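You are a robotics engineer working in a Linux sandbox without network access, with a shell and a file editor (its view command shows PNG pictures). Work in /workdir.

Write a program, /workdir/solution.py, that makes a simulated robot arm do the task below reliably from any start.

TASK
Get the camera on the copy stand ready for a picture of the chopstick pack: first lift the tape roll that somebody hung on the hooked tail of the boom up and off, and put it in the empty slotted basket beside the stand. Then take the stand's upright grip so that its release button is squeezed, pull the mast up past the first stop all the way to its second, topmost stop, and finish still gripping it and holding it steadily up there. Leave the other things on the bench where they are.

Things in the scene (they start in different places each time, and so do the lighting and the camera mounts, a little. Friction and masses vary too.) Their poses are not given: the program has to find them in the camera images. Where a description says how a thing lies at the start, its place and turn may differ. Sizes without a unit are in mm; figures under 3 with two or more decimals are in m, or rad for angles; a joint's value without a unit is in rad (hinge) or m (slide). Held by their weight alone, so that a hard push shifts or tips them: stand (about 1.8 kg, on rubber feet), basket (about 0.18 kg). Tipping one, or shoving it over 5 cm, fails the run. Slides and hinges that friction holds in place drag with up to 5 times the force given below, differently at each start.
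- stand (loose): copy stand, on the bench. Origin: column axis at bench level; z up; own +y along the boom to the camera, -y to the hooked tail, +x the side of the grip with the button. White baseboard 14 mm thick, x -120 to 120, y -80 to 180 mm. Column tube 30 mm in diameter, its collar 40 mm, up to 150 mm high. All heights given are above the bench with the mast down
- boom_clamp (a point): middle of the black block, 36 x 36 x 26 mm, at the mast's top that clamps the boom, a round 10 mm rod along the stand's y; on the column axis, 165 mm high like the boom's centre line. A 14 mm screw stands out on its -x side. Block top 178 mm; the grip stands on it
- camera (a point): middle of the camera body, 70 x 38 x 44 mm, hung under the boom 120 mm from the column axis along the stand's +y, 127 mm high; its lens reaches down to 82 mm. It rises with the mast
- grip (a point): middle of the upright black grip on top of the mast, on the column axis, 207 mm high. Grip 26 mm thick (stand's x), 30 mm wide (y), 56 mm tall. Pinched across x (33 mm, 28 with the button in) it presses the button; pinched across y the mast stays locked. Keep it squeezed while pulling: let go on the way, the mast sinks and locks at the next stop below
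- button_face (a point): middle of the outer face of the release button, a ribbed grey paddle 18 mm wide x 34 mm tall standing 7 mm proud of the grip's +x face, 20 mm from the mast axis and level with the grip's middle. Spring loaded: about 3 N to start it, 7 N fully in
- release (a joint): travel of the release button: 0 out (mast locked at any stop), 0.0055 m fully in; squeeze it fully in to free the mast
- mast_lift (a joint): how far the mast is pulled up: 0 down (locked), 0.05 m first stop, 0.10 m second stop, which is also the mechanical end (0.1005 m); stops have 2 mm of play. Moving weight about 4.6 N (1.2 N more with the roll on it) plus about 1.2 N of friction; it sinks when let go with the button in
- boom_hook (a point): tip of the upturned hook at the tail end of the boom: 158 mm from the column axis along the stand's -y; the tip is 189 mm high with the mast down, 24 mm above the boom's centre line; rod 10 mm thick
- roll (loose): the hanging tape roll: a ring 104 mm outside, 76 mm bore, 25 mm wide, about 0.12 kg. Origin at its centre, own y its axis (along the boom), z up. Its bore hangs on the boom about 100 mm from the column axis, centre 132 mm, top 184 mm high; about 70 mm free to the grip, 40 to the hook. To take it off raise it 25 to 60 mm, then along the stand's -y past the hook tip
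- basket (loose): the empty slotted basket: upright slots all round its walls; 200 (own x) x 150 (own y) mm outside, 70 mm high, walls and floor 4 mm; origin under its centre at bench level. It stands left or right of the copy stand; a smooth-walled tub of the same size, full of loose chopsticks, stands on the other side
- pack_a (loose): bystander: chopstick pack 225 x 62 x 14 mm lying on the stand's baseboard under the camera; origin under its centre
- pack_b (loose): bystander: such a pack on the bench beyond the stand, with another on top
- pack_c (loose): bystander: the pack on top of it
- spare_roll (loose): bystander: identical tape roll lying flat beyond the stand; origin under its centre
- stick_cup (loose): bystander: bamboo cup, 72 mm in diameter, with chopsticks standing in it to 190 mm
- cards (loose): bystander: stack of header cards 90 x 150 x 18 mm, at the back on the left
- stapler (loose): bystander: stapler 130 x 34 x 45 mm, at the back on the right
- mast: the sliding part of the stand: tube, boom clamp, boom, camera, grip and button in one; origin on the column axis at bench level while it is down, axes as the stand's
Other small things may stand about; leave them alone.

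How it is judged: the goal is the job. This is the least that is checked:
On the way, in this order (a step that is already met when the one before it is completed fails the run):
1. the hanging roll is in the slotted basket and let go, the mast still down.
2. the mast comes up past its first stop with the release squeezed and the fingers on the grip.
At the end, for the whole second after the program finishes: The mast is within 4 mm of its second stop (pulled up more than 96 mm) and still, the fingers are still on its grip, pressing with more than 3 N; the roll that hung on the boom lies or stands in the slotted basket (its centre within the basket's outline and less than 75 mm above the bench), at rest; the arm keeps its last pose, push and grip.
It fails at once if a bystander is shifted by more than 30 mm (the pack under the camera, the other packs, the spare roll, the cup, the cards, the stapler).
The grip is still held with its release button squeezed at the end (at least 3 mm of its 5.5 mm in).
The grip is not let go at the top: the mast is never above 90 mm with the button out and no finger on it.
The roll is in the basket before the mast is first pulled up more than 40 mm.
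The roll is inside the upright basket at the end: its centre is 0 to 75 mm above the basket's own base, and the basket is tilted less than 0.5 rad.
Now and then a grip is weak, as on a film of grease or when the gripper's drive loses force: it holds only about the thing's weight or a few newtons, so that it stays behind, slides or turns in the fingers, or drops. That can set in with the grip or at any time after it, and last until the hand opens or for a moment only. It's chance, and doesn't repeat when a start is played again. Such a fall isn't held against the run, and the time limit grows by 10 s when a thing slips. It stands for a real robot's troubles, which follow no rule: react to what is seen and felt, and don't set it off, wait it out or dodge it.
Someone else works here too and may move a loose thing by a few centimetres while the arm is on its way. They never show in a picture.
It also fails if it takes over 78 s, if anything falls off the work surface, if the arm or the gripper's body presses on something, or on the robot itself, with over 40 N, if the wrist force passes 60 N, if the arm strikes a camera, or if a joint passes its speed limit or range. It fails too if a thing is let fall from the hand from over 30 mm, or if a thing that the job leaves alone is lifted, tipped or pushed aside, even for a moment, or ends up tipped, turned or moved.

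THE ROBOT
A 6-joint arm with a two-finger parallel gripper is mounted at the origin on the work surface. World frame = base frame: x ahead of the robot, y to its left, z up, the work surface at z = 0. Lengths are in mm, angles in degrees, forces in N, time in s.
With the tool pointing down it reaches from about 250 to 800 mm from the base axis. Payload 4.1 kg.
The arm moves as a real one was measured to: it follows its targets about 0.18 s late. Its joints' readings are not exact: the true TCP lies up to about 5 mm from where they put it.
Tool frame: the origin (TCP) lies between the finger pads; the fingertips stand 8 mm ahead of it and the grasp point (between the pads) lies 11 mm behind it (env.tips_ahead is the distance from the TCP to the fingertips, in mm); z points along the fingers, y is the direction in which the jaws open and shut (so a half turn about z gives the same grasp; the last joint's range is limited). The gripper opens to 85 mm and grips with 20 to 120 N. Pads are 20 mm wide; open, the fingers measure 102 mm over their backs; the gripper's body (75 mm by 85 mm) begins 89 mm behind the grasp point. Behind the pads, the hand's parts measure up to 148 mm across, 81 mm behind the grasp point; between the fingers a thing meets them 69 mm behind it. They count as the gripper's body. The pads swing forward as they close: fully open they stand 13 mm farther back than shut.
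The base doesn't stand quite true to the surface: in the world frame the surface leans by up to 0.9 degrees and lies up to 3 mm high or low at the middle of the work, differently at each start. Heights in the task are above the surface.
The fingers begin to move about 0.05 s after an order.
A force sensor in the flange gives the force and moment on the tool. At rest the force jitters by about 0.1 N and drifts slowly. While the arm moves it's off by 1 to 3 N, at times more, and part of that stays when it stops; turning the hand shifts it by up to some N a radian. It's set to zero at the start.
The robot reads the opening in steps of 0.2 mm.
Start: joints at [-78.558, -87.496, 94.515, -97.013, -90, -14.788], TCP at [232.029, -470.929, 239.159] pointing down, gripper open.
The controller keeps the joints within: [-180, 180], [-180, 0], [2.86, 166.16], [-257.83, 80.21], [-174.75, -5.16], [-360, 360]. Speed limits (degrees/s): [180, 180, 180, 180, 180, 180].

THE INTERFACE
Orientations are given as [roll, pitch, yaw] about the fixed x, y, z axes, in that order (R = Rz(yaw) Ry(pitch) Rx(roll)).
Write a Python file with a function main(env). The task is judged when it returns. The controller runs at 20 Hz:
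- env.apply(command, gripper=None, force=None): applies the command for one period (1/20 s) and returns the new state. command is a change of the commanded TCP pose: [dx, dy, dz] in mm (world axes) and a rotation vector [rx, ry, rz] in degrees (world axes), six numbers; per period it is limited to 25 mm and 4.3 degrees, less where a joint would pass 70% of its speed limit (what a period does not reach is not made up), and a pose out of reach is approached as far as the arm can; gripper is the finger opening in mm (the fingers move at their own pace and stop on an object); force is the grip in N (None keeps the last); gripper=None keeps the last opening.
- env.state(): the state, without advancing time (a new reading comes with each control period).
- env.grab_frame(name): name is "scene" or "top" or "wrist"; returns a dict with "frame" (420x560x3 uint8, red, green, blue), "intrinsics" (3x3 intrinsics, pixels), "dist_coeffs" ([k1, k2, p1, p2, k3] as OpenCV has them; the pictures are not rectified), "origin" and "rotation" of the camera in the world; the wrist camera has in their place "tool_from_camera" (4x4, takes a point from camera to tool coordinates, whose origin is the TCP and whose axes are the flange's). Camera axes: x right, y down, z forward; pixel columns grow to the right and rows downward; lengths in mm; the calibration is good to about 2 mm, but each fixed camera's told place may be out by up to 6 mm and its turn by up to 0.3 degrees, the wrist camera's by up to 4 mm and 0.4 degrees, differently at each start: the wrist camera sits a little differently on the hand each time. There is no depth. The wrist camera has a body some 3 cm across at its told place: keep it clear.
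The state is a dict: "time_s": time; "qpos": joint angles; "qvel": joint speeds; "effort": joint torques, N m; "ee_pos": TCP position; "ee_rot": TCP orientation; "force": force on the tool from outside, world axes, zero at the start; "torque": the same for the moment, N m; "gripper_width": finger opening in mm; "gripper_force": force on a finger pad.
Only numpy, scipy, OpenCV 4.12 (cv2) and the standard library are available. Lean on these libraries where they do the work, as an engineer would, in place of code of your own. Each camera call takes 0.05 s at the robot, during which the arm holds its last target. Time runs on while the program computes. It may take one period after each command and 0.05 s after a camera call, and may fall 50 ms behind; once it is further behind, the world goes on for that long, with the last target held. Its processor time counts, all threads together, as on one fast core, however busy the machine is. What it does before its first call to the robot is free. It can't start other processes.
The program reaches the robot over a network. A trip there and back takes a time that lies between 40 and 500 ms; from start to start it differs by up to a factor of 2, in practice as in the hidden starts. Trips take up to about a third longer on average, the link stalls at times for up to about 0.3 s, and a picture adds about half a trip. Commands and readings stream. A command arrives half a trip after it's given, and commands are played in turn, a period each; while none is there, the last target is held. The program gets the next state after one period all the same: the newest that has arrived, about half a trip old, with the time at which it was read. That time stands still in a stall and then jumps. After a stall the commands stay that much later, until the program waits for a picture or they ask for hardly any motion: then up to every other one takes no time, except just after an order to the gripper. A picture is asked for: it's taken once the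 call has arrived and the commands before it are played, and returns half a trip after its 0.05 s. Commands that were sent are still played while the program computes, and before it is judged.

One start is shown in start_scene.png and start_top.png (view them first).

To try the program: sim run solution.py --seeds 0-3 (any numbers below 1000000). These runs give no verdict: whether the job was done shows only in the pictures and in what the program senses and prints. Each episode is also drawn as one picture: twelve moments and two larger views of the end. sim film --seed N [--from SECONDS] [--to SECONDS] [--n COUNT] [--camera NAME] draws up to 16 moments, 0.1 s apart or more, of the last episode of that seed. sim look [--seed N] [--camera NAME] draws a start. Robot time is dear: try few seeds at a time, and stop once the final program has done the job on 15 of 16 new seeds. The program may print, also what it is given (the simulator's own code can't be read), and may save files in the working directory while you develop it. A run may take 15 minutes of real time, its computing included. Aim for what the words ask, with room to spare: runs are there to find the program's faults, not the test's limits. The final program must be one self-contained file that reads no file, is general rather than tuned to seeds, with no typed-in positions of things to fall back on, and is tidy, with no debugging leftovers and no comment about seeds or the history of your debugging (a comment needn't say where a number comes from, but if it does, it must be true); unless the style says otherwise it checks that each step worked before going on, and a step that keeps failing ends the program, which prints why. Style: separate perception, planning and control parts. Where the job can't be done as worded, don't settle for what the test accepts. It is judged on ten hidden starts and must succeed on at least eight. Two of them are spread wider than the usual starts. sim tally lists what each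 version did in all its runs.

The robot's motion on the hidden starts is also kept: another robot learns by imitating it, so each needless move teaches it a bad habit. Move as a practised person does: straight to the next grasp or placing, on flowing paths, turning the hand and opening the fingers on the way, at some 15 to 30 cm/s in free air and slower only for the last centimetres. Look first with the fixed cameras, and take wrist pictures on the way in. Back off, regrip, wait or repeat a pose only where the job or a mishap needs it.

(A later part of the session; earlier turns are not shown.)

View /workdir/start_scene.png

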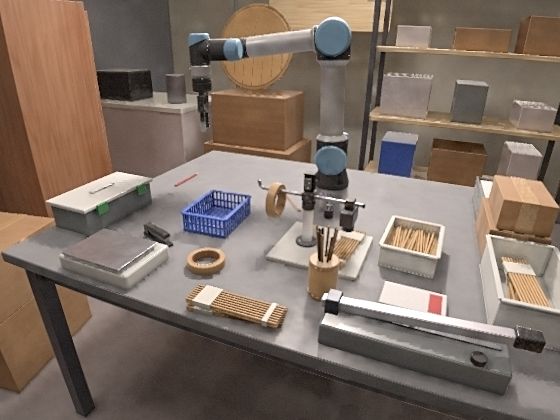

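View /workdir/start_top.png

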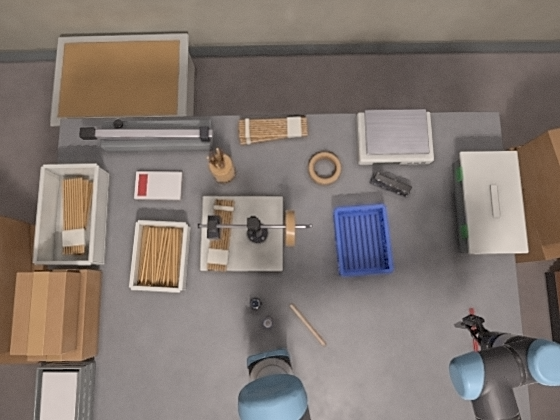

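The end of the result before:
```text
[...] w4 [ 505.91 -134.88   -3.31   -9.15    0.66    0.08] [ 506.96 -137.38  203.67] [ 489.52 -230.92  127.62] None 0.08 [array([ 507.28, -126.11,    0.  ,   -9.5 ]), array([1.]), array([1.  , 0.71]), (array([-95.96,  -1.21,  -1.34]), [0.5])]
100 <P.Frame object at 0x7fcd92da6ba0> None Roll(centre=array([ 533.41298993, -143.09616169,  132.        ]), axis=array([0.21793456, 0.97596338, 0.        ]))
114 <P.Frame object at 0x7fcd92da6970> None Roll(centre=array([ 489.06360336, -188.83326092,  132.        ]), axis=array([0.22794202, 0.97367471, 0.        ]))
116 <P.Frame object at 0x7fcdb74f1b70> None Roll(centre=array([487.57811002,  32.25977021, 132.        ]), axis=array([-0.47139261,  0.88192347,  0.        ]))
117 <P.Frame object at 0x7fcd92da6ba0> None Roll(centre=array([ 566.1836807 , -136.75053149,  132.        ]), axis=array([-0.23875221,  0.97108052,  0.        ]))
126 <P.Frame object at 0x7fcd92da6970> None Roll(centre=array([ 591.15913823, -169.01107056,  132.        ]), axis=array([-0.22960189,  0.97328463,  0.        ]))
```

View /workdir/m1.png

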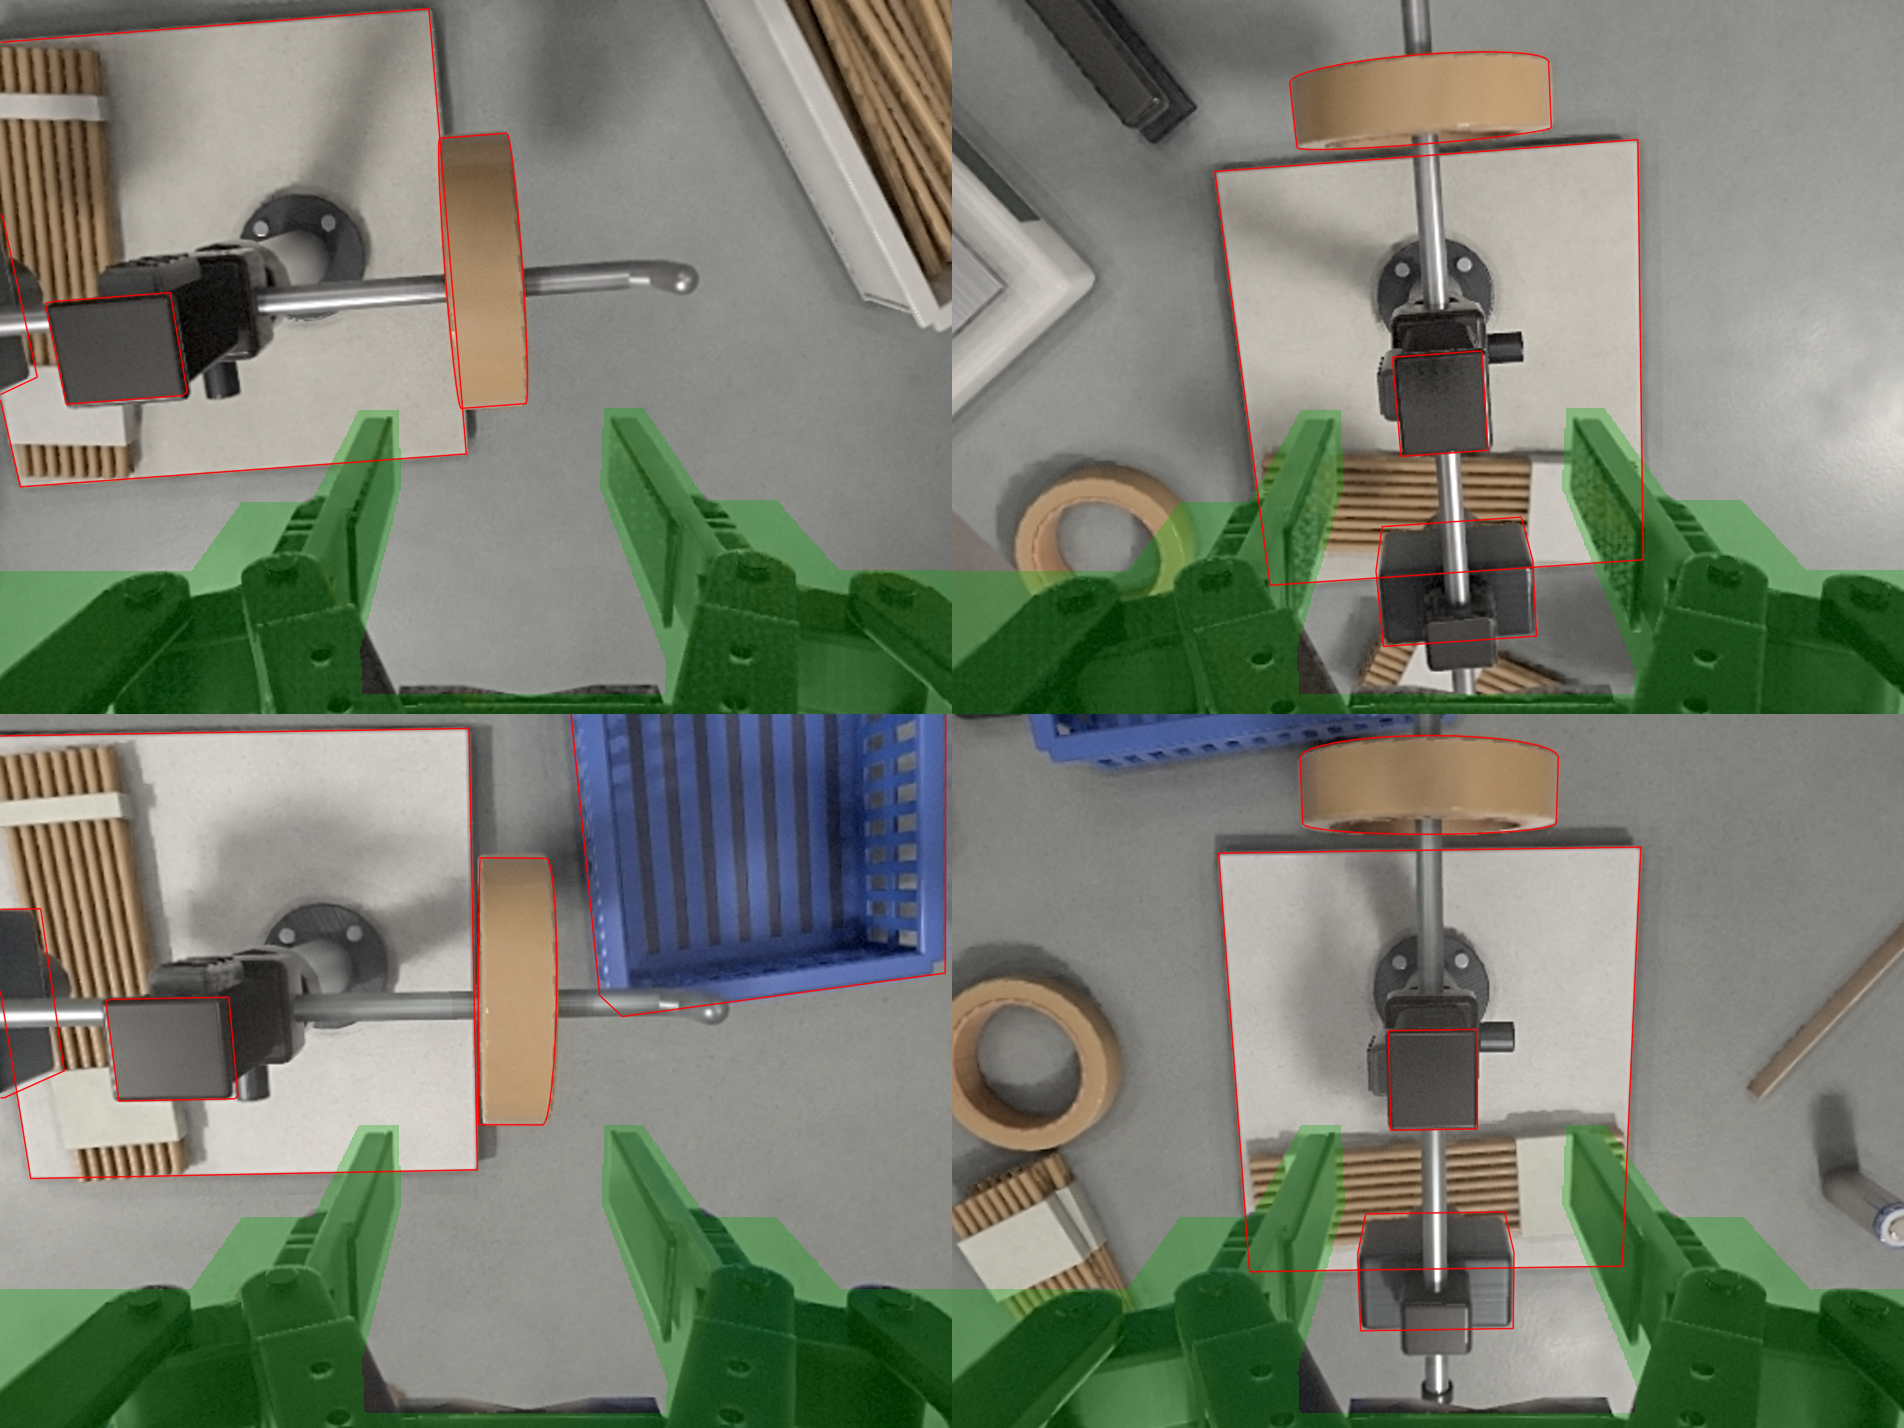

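```bash
cd /workdir; python3 - <<'E'
s=open('src/b_perc.py').read()
a=s.index("    best = 1 + np.argmax((fall"); b=s.index("    edges = spots + normals")
s=s[:a]+'''    before, peak, after = fall[:, :-2], fall[:, 1:-1], fall[:, 2:]
    merit = peak * (peak > np.maximum(before, after)) * (peak > 3) * (1 - 0.5 * (steps[1:-1] / steps[-1]) ** 2)
    best = np.arange(len(spots)), merit.argmax(1)
    found = merit[best] > 0
    offset = (steps[1:-1] + 0.25 * (after - before) / np.maximum(2 * peak - before - after, 1e-3))[best]
'''+s[b:]
s=s.replace("images = [view.grey] + [None] * 5 +","images = [view.grey] + [None] * 6 +").replace("(BOARD_TOP, PACK, COLUMN, *mast)","(BOARD_TOP, PACK, COLUMN, ROLL_ZONE, *mast)")
s=s.replace("(jaw - 4, 80)","(jaw - 9, 80)").replace("palm = box((-20, 16)","palm = box((-20, 18)")
s=s.replace("DBG=[]\n","")
open('src/b_perc.py','w').write(s)
s=open('src/a_head.py').read()
s=s.replace("\nBASKET = box","ROLL_ZONE = box((-54, 54), (-120, -78), (132,))\n\nBASKET = box")
open('src/a_head.py','w').write(s)
E
cat > src/c_plan.py <<'E'
# ======================================================================================
# Planning
# ======================================================================================

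PERIOD = 0.05
FAST, STEADY, SLOW = 290.0, 160.0, 70.0
ACCELERATION, TURN_RATE = 900.0, 80.0
CLEARANCE = 22.0
ROLL_OPENING, GRIP_OPENING = 50.0, 58.0

# One straight piece of a path; blend is how far before its end the next piece takes over.
Leg = namedtuple("Leg", "pose speed blend", defaults=(FAST, 0.0))


def raised(pose, height):
    return pose + (0, 0, height, 0)


def path_points(start, legs):
    """Closely spaced hand poses along the legs, corners rounded, with their speed limits."""
    corners = [start] + [leg.pose for leg in legs]
    pieces, speeds = [start[None]], [legs[0].speed]
    share = np.linspace(0, 1, 31)[1:, None]
    for i, leg in enumerate(legs):
        here, corner, onward = pieces[-1][-1], leg.pose, corners[min(i + 2, len(legs))]
        enter, leave = (corner + side * min(most, leg.blend / (np.linalg.norm(side[:3]) + 1e-6))
                        for side, most in ((here - corner, 0.9), (onward - corner, 0.5)))
        pieces.append(here + share * (enter - here))
        pieces.append((1 - share) ** 2 * enter + 2 * share * (1 - share) * corner + share ** 2 * leave)
        speeds += [leg.speed] * 2 * len(share)
    points = np.vstack(pieces)
    distinct = np.r_[True, np.linalg.norm(np.diff(points, axis=0), axis=1) > 1e-5]
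    return points[distinct], np.array(speeds)[distinct]


def trajectory(start, legs):
    """The hand pose for each control period, within the speed and acceleration limits."""
    points, speeds = path_points(start, legs)
    if len(points) < 3:
        return points[-1:]
    moves = np.diff(points, axis=0)
    steps = np.linalg.norm(moves, axis=1)
    directions = moves / steps[:, None]
    curvature = 2 * np.linalg.norm(np.diff(directions, axis=0), axis=1) / (steps[1:] + steps[:-1])
    speeds[1:-1] = np.minimum(speeds[1:-1], np.sqrt(ACCELERATION / (curvature + 1e-9)))
    speeds[1:] = np.minimum(speeds[1:], TURN_RATE / (np.abs(directions[:, 3]) + 1e-9))
    speeds[[0, -1]] = 0
    way = np.r_[0, np.cumsum(steps)]
    speeds = np.sqrt((speeds ** 2 + 2 * ACCELERATION * np.abs(way[:, None] - way)).min(1))
    times = np.r_[0, np.cumsum(2 * steps / (speeds[1:] + speeds[:-1]))]
    ticks = np.linspace(0, times[-1], int(np.ceil(times[-1] / PERIOD)) + 1)[1:]
    return np.stack([np.interp(ticks, times, column) for column in points.T], axis=1)


def hand_points(opening):
    """Points on the gripper's surface in the hand's frame (z up)."""
    jaw = opening / 2
    return np.vstack([box((-10, 10), (-jaw - 8, -jaw, jaw, jaw + 8), (-8, 10, 30, 50)),
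                      box((-14, 14), (-jaw - 20, jaw + 20), (60,)),
                      box((-20, 0, 20), (-74, -50, -25, 0, 25, 50, 74), (80, 100, 120)),
                      box((-38, 38), (-42, -14, 14, 42), (100, 125, 150))])


def box_distance(points, corners):
    """Distance of points from an axis-aligned box, negative inside it."""
    beyond = np.maximum(corners.min(0) - points, points - corners.max(0))
    return np.linalg.norm(np.maximum(beyond, 0), axis=-1) + np.minimum(beyond.max(-1), 0)


def carried_along(body, poses):
    """World positions of hand-frame points for each of many hand poses."""
    axes = np.stack([heading(poses[:, 3]), heading(poses[:, 3] + 90), np.tile(UP, (len(poses), 1))], axis=1)
    return body @ axes + poses[:, None, :3]


def stand_clearance(stand, body, poses):
    """For each hand pose, the gap between the points that move with the hand and the stand."""
    points = stand.local(carried_along(body, poses))
    parts = (PACK, COLUMN, BLOCK, SCREW, BOOM, HOOK, CAMERA, CAMERA_CLAMP, GRIP, BUTTON)
    return np.min([box_distance(points, part).min(1) for part in parts], axis=0)


def plan_transfer(start, goal, stand, body):
    """The shortest of a few flowing routes that keeps the hand and its load off the stand."""
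    def between(share, height):
        pose = start + share * (goal - start)
        return np.r_[pose[:2], height, pose[3]]

    level = max(start[2], goal[2])
    over = max(level, stand.world(GRIP)[:, 2].max() + CLEARANCE + 8 - body[:, 2].min())
    routes = [[], [between(0.5, level)], [between(0, level)], [between(1, level)],
              [between(0, over), between(1, over)]]
    for gap in (110, 140, 170):  # round the robot's side of the boom
        detour = [between(0.25, level + 30), between(0.75, level + 30)]
        for pose, end in zip(detour, (start, goal)):
            pose[:2] = stand.world([-gap, np.clip(stand.local(end[:3])[1], -200, 170), 0])[:2]
        if min(np.linalg.norm(pose[:2]) for pose in np.linspace(*detour, 5)) > 270:
            routes.append(detour)
    wanted = min(CLEARANCE, stand_clearance(stand, body, np.array([start, goal])).min() - 3)

    def cost(legs):
        points, _ = path_points(start, legs)
        shortfall = max(0, wanted - stand_clearance(stand, body, points[::3]).min())
        return 1000 * shortfall + np.linalg.norm(np.diff(points[:, :3], axis=0), axis=1).sum()

    return min(([Leg(via, FAST, 90) for via in route] + [Leg(goal)] for route in routes), key=cost)


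def plan_hanging_grasp(roll, yaw):
    """Pinch the roll's width just beside the boom, so that the pads cover the whole ring wall."""
    yaw = nearest_half_turn(bearing(roll.axis) - 90, yaw)
    return np.r_[roll.centre - 22 * heading(yaw) + 26 * UP, yaw]


def plan_unhooking(grasp, roll, stand):
    """Raise the roll until the hook is in the middle of its bore, then slide it past the tip."""
    lifted = grasp + np.r_[43 * stand.axes[:, 2], 0]
    travel = stand.local(roll.centre)[1] - HOOK[:, 1].min() + ROLL_WIDTH / 2 + CLEARANCE
    return [Leg(lifted, STEADY, np.clip(travel - 75, 5, 22)),
            Leg(lifted - np.r_[travel * stand.axes[:, 1], 0], FAST, 18)]


def in_hand(roll, pose):
    """The roll's pose in the frame of the hand."""
    hand = Frame(pose)
    return Roll(hand.local(roll.centre), roll.axis @ hand.axes)


def load_points(held):
    return np.vstack([hand_points(ROLL_OPENING), roll_rims(held, count=20)])


def plan_set_down(held, basket, stand, yaw):
    """Hand pose that rests the held roll on the basket's floor, clear of walls and hook."""
    rims = roll_rims(held, count=20)
    options = box(np.arange(-36, 37, 12), np.arange(-45, 46, 15), np.arange(-90, 91, 30))
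    centres = basket.world(np.c_[options[:, :2], np.full(len(options), BASKET_WALL)])
    poses = np.c_[centres + UP * (1.5 - rims[:, 2].min()), yaw + options[:, 2]]
    poses[:, :2] += (centres - carried_along(held.centre[None], poses)[:, 0])[:, :2]
    body = load_points(held)
    points = basket.local(carried_along(body, poses))
    size = BASKET.max(0)
    to_wall = np.maximum((size[:2] - BASKET_WALL - np.abs(points[..., :2])).min(-1), points[..., 2] - size[2])
    footprint = stand.local(carried_along(body, poses)) * (1, 1, 0)
    to_stand = np.minimum(*(box_distance(footprint, part * (1, 1, 0)) for part in (BOOM, CAMERA)))
    room = np.minimum(np.minimum(to_wall, to_stand).min(1), CLEARANCE)
    effort = 0.02 * np.linalg.norm(options[:, :2], axis=1) + 0.04 * np.abs(options[:, 2])
    return poses[np.argmax(room - effort)]


def plan_mast_grasp(stand, lift):
    """Pinch the grip across its button, the pads reaching a little below it."""
    return np.r_[stand.world(GRIP_MIDDLE + UP * (lift - 13)), stand.yaw - 90]


E
cat > src/d_ctrl.py <<'E'
# ======================================================================================
# Control
# ======================================================================================

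class Arm:
    """Streams hand poses to the robot and keeps its latest readings."""

    def __init__(self, env):
        self.env = env
        self.state = env.state()
        self.target = self.pose
        self.forces = deque([self.state["force"]], maxlen=3)

    @property
    def pose(self):
        return np.r_[self.state["ee_pos"], self.state["ee_rot"][2]]

    @property
    def width(self):
        return self.state["gripper_width"]

    @property
    def force(self):
        return np.median(self.forces, axis=0)

    def step(self, pose=None, opening=None, squeeze=None):
        change = np.zeros(4) if pose is None else pose - self.target
        self.state = self.env.apply([*change[:3], 0, 0, change[3]], gripper=opening, force=squeeze)
        self.target = self.target + change
        self.forces.append(self.state["force"])

    def move(self, legs, opening=None, stop=None):
        for pose in trajectory(self.target, legs):
            self.step(pose, opening)
        return True

    def settle(self, tolerance=1.5):
        for _ in range(20):
            if np.linalg.norm(self.pose - self.target) < tolerance:
                break
            self.step()

    def grip(self, opening, squeeze=None):
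        widths = [self.width]
        for _ in range(25):
            self.step(opening=opening, squeeze=squeeze)
            widths.append(self.width)
            if abs(widths[-1]-widths[0])>3 and abs(widths[-1]-widths[-2])<0.3: break


def main(env):
    arm=Arm(env)
    top=fixed_view(env.grab_frame("top")); stand=find_stand(top); basket=find_basket(top)
    env.grab_frame("scene")
    err=wrist_mount_error(env.grab_frame("wrist"),arm.width)
    def look():
        arm.settle(); return wrist_view(env.grab_frame("wrist"),env.state(),err)
    hover=np.r_[stand.world([-22,-112,260]),stand.yaw]
    arm.move(plan_transfer(arm.target,hover,stand,hand_points(85)),ROLL_OPENING)
    w=look(); stand=refind_stand(w,stand); roll=find_hanging_roll(w,stand); print(stand.pose,roll,DBG)
    g=plan_hanging_grasp(roll,stand.yaw)
    arm.move([Leg(raised(g,40),FAST,20),Leg(g,STEADY)]); arm.settle(3); arm.grip(0,50)
    held=in_hand(roll,g); legs=plan_unhooking(g,roll,stand)
    put=plan_set_down(held,basket,stand,g[3])
    arm.move(legs+plan_transfer(legs[-1].pose,raised(put,115),stand,load_points(held)))
    w=look(); print(basket.pose); basket=fit_basket(w,basket.pose[:4],0.1,(20,10,4)); print(basket.pose)
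    put=plan_set_down(held,basket,stand,arm.target[3])
    arm.move([Leg(raised(put,75),FAST,20),Leg(raised(put,3),STEADY)]); arm.settle(2); arm.grip(GRIP_OPENING)
    up=raised(put,45)
    arm.move([Leg(up,FAST,10)]+plan_transfer(up,raised(plan_mast_grasp(stand,0),75),stand,hand_points(GRIP_OPENING)))
    env.grab_frame("top"); env.grab_frame("scene")
    w=look(); stand=refind_stand(w,stand); print(stand.pose); g=plan_mast_grasp(stand,0)
    arm.move([Leg(raised(g,50),FAST,15),Leg(g,STEADY)]); arm.settle(1); arm.grip(0,70)
    for _ in range(6): arm.step()
    look()
    arm.move([Leg(plan_mast_grasp(stand,97),110)]); arm.settle(0.3); look()
    for _ in range(22): arm.step(raised(arm.target,0.25))
    for _ in range(10): arm.step()
    look(); env.grab_frame("scene")
E
cat > dev/wrap.py <<'E'

DBG=[]
import pickle as _pk, os as _os
np.set_printoptions(precision=2,suppress=True,linewidth=200,legacy='1.25')
_main=main
class _Env:
    def __init__(s,e): s.e=e; s.log=[]; s.shots=[]; s.tips_ahead=e.tips_ahead; st=e.state(); s.c=np.r_[st['ee_pos'],st['ee_rot'][2]]; s.g=None; s.mem={}
    def state(s): return s.e.state()
    def apply(s,c,gripper=None,force=None):
        s.c=s.c+np.r_[c[:3],c[5]]
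        if gripper is not None: s.g=gripper
        if 'FAULT' in globals(): gripper=FAULT(s,gripper)
        st=s.e.apply(c,gripper=gripper,force=force); s.log.append((s.c,s.g,st)); return st
    def grab_frame(s,n):
        f=s.e.grab_frame(n); s.shots.append((n,f,s.e.state())); return f
def main(env):
    e=_Env(env)
    try: _main(e)
    finally: _pk.dump(dict(log=e.log,shots=e.shots),open('/workdir/data/last.pkl','wb'))
E
cat > dev/run.sh <<'E'
#!/bin/bash
# run.sh seed [tag] [fault file]
cd /workdir; cat src/[a-d]_*.py > solution.py; cat solution.py dev/wrap.py $3 > dev/dev_run.py; rm -f data/last.pkl
sim run dev/dev_run.py --seeds $1; mv data/last.pkl data/r$1$2.pkl
E
cat > dev/log.py <<'E'
import sys,pickle,numpy as np
np.set_printoptions(precision=1,suppress=True,linewidth=200)
d=pickle.load(open(f'/workdir/data/r{sys.argv[1]}.pkl','rb')); a,b=float(sys.argv[2]),float(sys.argv[3]); k=int(sys.argv[4]) if len(sys.argv)>4 else 1
if a<0: a+=d['log'][-1][2]['time_s']
print([(n,round(s['time_s'],2)) for n,f,s in d['shots']])
for c,g,s in d['log'][::k]:
    if a<=s['time_s']<=b: print('%.2f'%s['time_s'],c,s['ee_pos']-c[:3],'F',s['force'],'T',np.round(s['torque']*10,1),g,'%.1f %.0f'%(s['gripper_width'],s['gripper_force']))
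E
cat > dev/shots.py <<'E'
import sys,pickle; sys.path.insert(0,'/workdir/dev')
from viz import *
d=pickle.load(open(f'/workdir/data/r{sys.argv[1]}.pkl','rb')); a=int(sys.argv[2]) if len(sys.argv)>2 else 3
ims=[cv2.putText(f['frame'][...,::-1].copy(),'%d %.1f'%(i,s['time_s']),(5,20),0,.6,(0,255,255),2) for i,(n,f,s) in enumerate(d['shots'])][a:a+12]
grid(ims,3,'/workdir/m1.png')
E
chmod +x dev/run.sh; dev/run.sh 2; python3 dev/log.py 2 -4.8 99; python3 dev/shots.py 2
```

View /workdir/m1.png

```text
seed 2: ran (21.3 s, 0.32 s of it while the program computed)
  peaks (forces smoothed over 0.04 s; joint_speed as a share of its limit): {'wrist_N': 20.51, 'joint_speed': 0.25}; upsets: ['basket was moved 19 mm at 8.5 s']
  printed:
    [509.27  68.51  -1.92   9.86   0.07  -0.88] Roll(centre=array([523.69, -29.43, 130.2 ]), axis=array([-0.17,  0.99, -0.  ])) [array([1.]), [1.0], array([512.35,  70.12,   0.  ,   9.66]), array([1.]), array([1., 1.]), (array([-99.16,   0.05,  -0.53]), [0.9888888888888889])]
    [423.26 377.78   0.     2.08   0.     0.  ]
    [430.43 376.34  -0.18   1.89   0.     0.  ]
    [508.29  68.67  -1.08   9.78   0.42  -0.61]
seed 2 drawn, picture: /workdir/pics/film_9_2.png
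1 run
[('top', 0.16), ('scene', 0.57), ('wrist', 0.79), ('wrist', 3.63), ('wrist', 8.98), ('top', 12.94), ('scene', 13.17), ('wrist', 13.44), ('wrist', 15.57), ('wrist', 17.86), ('wrist', 19.7), ('scene', 19.94)]
14.70 [507.   67.4 192.9 -80.2] [-0.   0.   0.2] F [-0.1 -0.6  0.6] T [0.2 0.1 0.2] 0 57.9 0
14.75 [507.   67.4 192.9 -80.2] [-0.  -0.   0.1] F [ 0.2 -0.9  0.4] T [ 0.1 -0.1  0.1] 0 54.4 0
14.79 [507.   67.4 192.9 -80.2] [-0.   0.   0.1] F [-0.3 -1.   0.3] T [ 0.3 -0.1  0.1] 0 48.3 0
14.84 [507.   67.4 192.9 -80.2] [-0. -0.  0.] F [-0.2 -0.8  0.2] T [ 0.2 -0.2  0.1] 0 40.8 0
14.90 [507.   67.4 192.9 -80.2] [0.5 0.  0.4] F [5.2 0.7 6. ] T [  4.4 -16.3   0.3] 0 32.1 3
14.94 [507.   67.4 192.9 -80.2] [ 0.4 -0.1  0.7] F [-19.6  -3.3  27.1] T [-3.3 45.2  0.8] 0 26.4 38
14.99 [507.   67.4 192.9 -80.2] [ 0.2 -0.1  1. ] F [-11.9  -2.2  14.6] T [-1.7 19.6  1. ] 0 25.0 68
15.04 [507.   67.4 192.9 -80.2] [ 0.1 -0.1  1. ] F [-11.8  -1.9  15.1] T [-1.1 19.6  0.8] 0 25.0 68
15.10 [507.   67.4 192.9 -80.2] [ 0.1 -0.1  1. ] F [-11.9  -1.6  15. ] T [-1.1 19.6  0.8] 0 25.0 68
15.14 [507.   67.4 192.9 -80.2] [ 0.1 -0.1  1. ] F [-11.4  -1.7  14.9] T [-1.  19.4  0.9] 0 25.0 68
15.19 [507.   67.4 192.9 -80.2] [ 0.1 -0.1  1. ] F [-11.8  -1.9  14.8] T [-0.9 19.5  0.9] 0 25.0 68
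15.24 [507.   67.4 192.9 -80.2] [ 0.1 -0.1  1. ] F [-11.7  -1.8  14.9] T [-0.8 19.3  1. ] 0 25.0 68
15.29 [507.   67.4 192.9 -80.2] [ 0.1 -0.1  1. ] F [-11.9  -1.9  15.1] T [-1.1 19.3  0.9] 0 25.0 68
15.34 [507.   67.4 192.9 -80.2] [ 0.1 -0.1  1. ] F [-11.7  -1.8  14.9] T [-0.9 19.5  1. ] 0 25.0 68
15.62 [506.9  67.4 194.7 -80.2] [ 0.1 -0.1 -0.8] F [-11.8  -1.7  15. ] T [-1.  19.3  0.9] 0 25.0 68
15.68 [506.9  67.3 197.2 -80.2] [ 0.1 -0.1 -3.2] F [-11.6  -1.8  14.9] T [-0.9 19.3  1. ] 0 25.0 68
15.72 [506.9  67.3 202.  -80.2] [ 0.2 -0.  -8. ] F [-11.9  -1.9  14.9] T [-1.  19.4  0.8] 0 25.0 68
15.78 [506.8  67.3 207.2 -80.2] [  0.2   0.  -13.2] F [-10.6  -1.7  12.2] T [-1.1 16.   0.9] 0 25.0 68
15.83 [506.7  67.2 212.5 -80.2] [  0.3   0.1 -18.2] F [-4.3 -1.   0.5] T [ 0.4 -2.7  0.7] 0 25.0 69
15.88 [506.7  67.2 217.7 -80.2] [  0.3   0.2 -22.9] F [-0.1 -0.7 -7.8] T [  0.7 -16.1   0.6] 0 24.8 70
15.93 [506.6  67.2 223.  -80.2] [  0.3   0.2 -26. ] F [ 1.  -0.6 -7.9] T [  0.7 -17.6   0.7] 0 24.8 70
15.97 [506.6  67.1 228.3 -80.2] [  0.4   0.2 -28.7] F [ 1.2 -1.5 -8.3] T [  0.9 -17.3   0.6] 0 24.8 70
16.03 [506.5  67.1 233.5 -80.2] [  0.4   0.3 -29.3] F [ 0.4 -1.9 -7.8] T [  1.  -17.1   0.7] 0 24.8 69
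16.08 [506.5  67.  238.8 -80.2] [  0.5   0.3 -30. ] F [ 0.  -0.6 -8. ] T [  1.  -16.8   0.7] 0 24.8 69
16.12 [506.4  67.  244.  -80.2] [  0.5   0.3 -31.2] F [ 0.  -1.2 -8.6] T [  0.8 -16.8   0.6] 0 24.8 69
16.18 [506.3  67.  249.3 -80.2] [  0.6   0.3 -31.5] F [-0.1 -1.3 -8.5] T [  0.8 -16.6   0.7] 0 24.8 69
16.23 [506.3  66.9 254.6 -80.2] [  0.6   0.2 -31.7] F [ 0.4 -2.  -8.1] T [  0.7 -16.7   0.7] 0 24.8 69
16.27 [506.2  66.9 259.8 -80.2] [  0.6   0.2 -31.7] F [ 0.3 -1.9 -8.3] T [  0.5 -16.8   0.7] 0 24.8 69
16.32 [506.2  66.8 265.1 -80.2] [  0.6   0.2 -32.7] F [ 0.3 -1.2 -7.7] T [  0.3 -16.7   0.8] 0 24.8 69
16.37 [506.1  66.8 270.3 -80.2] [  0.6   0.2 -32.7] F [ 0.6 -1.8 -7.5] T [  0.3 -16.9   0.6] 0 24.8 69
16.43 [506.1  66.8 275.6 -80.2] [  0.6   0.2 -31.8] F [ 0.9 -1.3 -8.3] T [  0.1 -17.2   0.6] 0 24.8 69
16.48 [506.   66.7 280.9 -80.2] [  0.7   0.2 -31.8] F [ 0.7 -2.4 -8.8] T [ -0.  -17.1   0.8] 0 24.8 69
16.52 [506.   66.7 285.7 -80.2] [  0.7   0.2 -31.4] F [ 0.7 -2.9 -8.5] T [ -0.2 -17.3   0.8] 0 24.8 69
16.57 [505.9  66.7 288.1 -80.2] [  0.6   0.2 -28.5] F [ 0.3 -2.4 -8.3] T [ -0.5 -17.2   0.7] 0 24.8 69
16.63 [505.9  66.7 289.9 -80.2] [  0.6   0.1 -24.2] F [-0.3 -1.4 -8.2] T [ -0.5 -17.2   0.8] 0 24.8 70
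16.68 [505.9  66.7 289.9 -80.2] [  0.6   0.1 -19.9] F [-0.3 -1.9 -8.5] T [ -0.6 -17.4   0.9] 0 24.8 70
16.73 [505.9  66.7 289.9 -80.2] [  0.5   0.  -14.8] F [-0.7 -2.9 -8.2] T [ -0.7 -16.8   0.9] 0 24.8 69
16.78 [505.9  66.7 289.9 -80.2] [ 0.5  0.  -9.6] F [-0.8 -2.7 -7.8] T [ -1.  -16.4   0.8] 0 24.8 69
16.79 [505.9  66.7 289.9 -80.2] [ 0.5 -0.  -9. ] F [-0.1 -2.6 -7.6] T [ -1.1 -16.3   0.8] 0 24.8 69
16.79 [505.9  66.7 289.9 -80.2] [ 0.5 -0.  -9. ] F [-0.1 -2.6 -7.6] T [ -1.1 -16.3   0.8] 0 24.8 69
16.79 [505.9  66.7 289.9 -80.2] [ 0.5 -0.  -9. ] F [-0.1 -2.6 -7.6] T [ -1.1 -16.3   0.8] 0 24.8 69
16.97 [505.9  66.7 289.9 -80.2] [ 0.3 -0.1 -1.7] F [ 0.6 -2.7 -7.2] T [ -1.7 -16.5   1. ] 0 24.8 70
17.02 [505.9  66.7 289.9 -80.2] [ 0.3 -0.1 -1. ] F [ 0.6 -2.4 -7.7] T [ -1.9 -16.8   0.9] 0 24.8 70
17.07 [505.9  66.7 289.9 -80.2] [ 0.3 -0.1 -0.7] F [ 0.6 -2.4 -7.4] T [ -1.8 -16.9   0.9] 0 24.8 70
17.13 [505.9  66.7 289.9 -80.2] [ 0.2 -0.1 -0.5] F [ 0.3 -2.4 -7.8] T [ -1.9 -17.1   0.8] 0 24.8 70
17.18 [505.9  66.7 289.9 -80.2] [ 0.2 -0.1 -0.4] F [ 0.1 -2.6 -7.7] T [ -2.  -17.1   0.9] 0 24.8 70
17.23 [505.9  66.7 289.9 -80.2] [ 0.2 -0.1 -0.3] F [ 0.3 -2.2 -7.7] T [ -2.2 -17.4   0.8] 0 24.8 70
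17.27 [505.9  66.7 289.9 -80.2] [ 0.2 -0.1 -0.3] F [ 0.2 -2.5 -7.7] T [ -2.1 -17.5   0.9] 0 24.8 70
17.33 [505.9  66.7 289.9 -80.2] [ 0.2 -0.1 -0.2] F [ 0.1 -2.3 -7.8] T [ -2.1 -17.5   0.9] 0 24.8 70
17.38 [505.9  66.7 289.9 -80.2] [ 0.2 -0.1 -0.2] F [ 0.1 -2.4 -7.6] T [ -1.9 -17.4   0.8] 0 24.8 70
17.43 [505.9  66.7 289.9 -80.2] [ 0.2 -0.1 -0.2] F [ 0.  -2.6 -7.8] T [ -2.  -17.6   0.8] 0 24.8 70
17.48 [505.9  66.7 289.9 -80.2] [ 0.2 -0.1 -0.2] F [ 0.4 -2.5 -7.8] T [ -2.1 -17.5   0.8] 0 24.8 70
17.52 [505.9  66.7 289.9 -80.2] [ 0.2 -0.1 -0.2] F [ 0.2 -2.5 -7.9] T [ -2.1 -17.6   0.8] 0 24.8 70
17.57 [505.9  66.7 289.9 -80.2] [ 0.2 -0.1 -0.2] F [ 0.3 -2.4 -7.8] T [ -2.1 -17.5   0.8] 0 24.8 70
17.62 [505.9  66.7 289.9 -80.2] [ 0.2 -0.1 -0.2] F [ 0.1 -2.5 -7.7] T [ -2.1 -17.6   0.8] 0 24.8 70
17.91 [505.9  66.7 290.2 -80.2] [ 0.2 -0.1 -0.5] F [ 0.2 -2.4 -7.5] T [ -2.  -17.5   0.9] 0 24.8 70
17.97 [505.9  66.7 290.4 -80.2] [ 0.2 -0.1 -0.7] F [ 0.6 -2.6 -7.9] T [ -2.1 -17.4   0.7] 0 24.8 70
18.01 [505.9  66.7 290.7 -80.2] [ 0.2 -0.1 -1. ] F [ 0.2 -2.4 -7.7] T [ -2.  -17.5   0.8] 0 24.8 70
18.05 [505.9  66.7 290.9 -80.2] [ 0.2 -0.1 -1.2] F [ 0.4 -2.4 -7.7] T [ -2.1 -17.6   0.9] 0 24.8 70
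18.11 [505.9  66.7 291.2 -80.2] [ 0.2 -0.1 -1.4] F [ 0.3 -2.3 -7.8] T [ -2.1 -17.5   0.9] 0 24.8 70
18.17 [505.9  66.7 291.4 -80.2] [ 0.2 -0.1 -1.5] F [ 0.5 -2.5 -7.6] T [ -2.1 -17.5   0.9] 0 24.8 70
18.22 [505.9  66.7 291.7 -80.2] [ 0.2 -0.1 -1.6] F [ 0.5 -2.2 -7.4] T [ -2.1 -17.3   0.8] 0 24.8 70
18.26 [505.9  66.7 291.9 -80.2] [ 0.2 -0.1 -1.7] F [ 0.6 -2.1 -7.1] T [ -2.1 -17.1   0.8] 0 24.8 70
18.31 [505.9  66.7 292.2 -80.2] [ 0.2 -0.1 -1.7] F [ 0.5 -1.9 -7.1] T [ -2.1 -17.    0.7] 0 24.8 70
18.37 [505.9  66.7 292.4 -80.2] [ 0.2 -0.1 -1.7] F [ 0.4 -2.2 -7. ] T [ -2.2 -17.    0.8] 0 24.8 70
18.42 [505.9  66.7 292.7 -80.2] [ 0.2 -0.1 -1.7] F [-0.  -2.4 -7.4] T [ -2.2 -16.9   0.7] 0 24.8 70
18.46 [505.9  66.7 292.9 -80.2] [ 0.2 -0.1 -1.7] F [ 0.4 -2.1 -7.2] T [ -2.3 -16.9   0.7] 0 24.8 70
18.51 [505.9  66.7 293.2 -80.2] [ 0.2 -0.1 -1.7] F [ 0.3 -1.9 -7.8] T [ -2.2 -16.9   0.8] 0 24.8 70
18.57 [505.9  66.7 293.4 -80.2] [ 0.2 -0.1 -1.7] F [ 0.2 -1.9 -7.6] T [ -2.3 -17.    0.9] 0 24.8 70
18.61 [505.9  66.7 293.7 -80.2] [ 0.2 -0.1 -1.8] F [-0.1 -2.3 -7.5] T [ -2.2 -17.    0.9] 0 24.8 70
18.66 [505.9  66.7 293.9 -80.2] [ 0.2 -0.1 -1.8] F [ 0.2 -2.2 -7.3] T [ -2.4 -17.    0.7] 0 24.8 70
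18.71 [505.9  66.7 294.2 -80.2] [ 0.2 -0.1 -1.8] F [ 0.3 -2.1 -7.3] T [ -2.3 -16.9   0.9] 0 24.8 70
18.76 [505.9  66.7 294.4 -80.2] [ 0.2 -0.1 -1.8] F [-0.1 -2.1 -7.4] T [ -2.3 -16.9   0.8] 0 24.8 70
18.81 [505.9  66.7 294.7 -80.2] [ 0.2 -0.1 -1.8] F [ 0.3 -2.3 -7.2] T [ -2.4 -16.9   0.7] 0 24.8 70
18.86 [505.9  66.7 294.9 -80.2] [ 0.2 -0.1 -1.8] F [ 0.4 -2.  -7.2] T [ -2.5 -17.    0.9] 0 24.8 70
18.91 [505.9  66.7 295.2 -80.2] [ 0.2 -0.1 -1.8] F [ 0.4 -2.3 -7.6] T [ -2.5 -17.    0.7] 0 24.8 70
18.97 [505.9  66.7 295.4 -80.2] [ 0.2 -0.1 -1.7] F [ 0.3 -1.8 -7.5] T [ -2.5 -16.9   0.8] 0 24.8 70
18.97 [505.9  66.7 295.4 -80.2] [ 0.2 -0.1 -1.7] F [ 0.3 -1.8 -7.5] T [ -2.5 -16.9   0.8] 0 24.8 70
18.97 [505.9  66.7 295.4 -80.2] [ 0.2 -0.1 -1.7] F [ 0.3 -1.8 -7.5] T [ -2.5 -16.9   0.8] 0 24.8 70
18.97 [505.9  66.7 295.4 -80.2] [ 0.2 -0.1 -1.7] F [ 0.3 -1.8 -7.5] T [ -2.5 -16.9   0.8] 0 24.8 70
19.16 [505.9  66.7 295.4 -80.2] [ 0.2 -0.1 -0.8] F [-0.1 -2.  -7.4] T [ -2.7 -16.9   0.7] 0 24.8 70
19.21 [505.9  66.7 295.4 -80.2] [ 0.2 -0.1 -0.6] F [-0.  -1.9 -7.3] T [ -2.6 -16.8   0.8] 0 24.8 70
19.26 [505.9  66.7 295.4 -80.2] [ 0.2 -0.1 -0.4] F [ 0.  -2.4 -7.3] T [ -2.6 -17.    0.8] 0 24.8 70
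19.31 [505.9  66.7 295.4 -80.2] [ 0.2 -0.1 -0.4] F [ 0.6 -1.7 -8.5] T [ -1.4 -18.5   0.5] 0 24.8 70
19.37 [505.9  66.7 295.4 -80.2] [ 0.2 -0.1 -0.4] F [ 0.8 -1.8 -8.8] T [ -1.1 -18.8   0.4] 0 24.8 70
19.42 [505.9  66.7 295.4 -80.2] [ 0.2 -0.1 -0.4] F [ 0.8 -1.5 -9.1] T [ -0.9 -18.9   0.4] 0 24.8 70
19.46 [505.9  66.7 295.4 -80.2] [ 0.2 -0.  -0.4] F [ 1.  -1.5 -9.1] T [ -0.9 -19.2   0.5] 0 24.8 70
```

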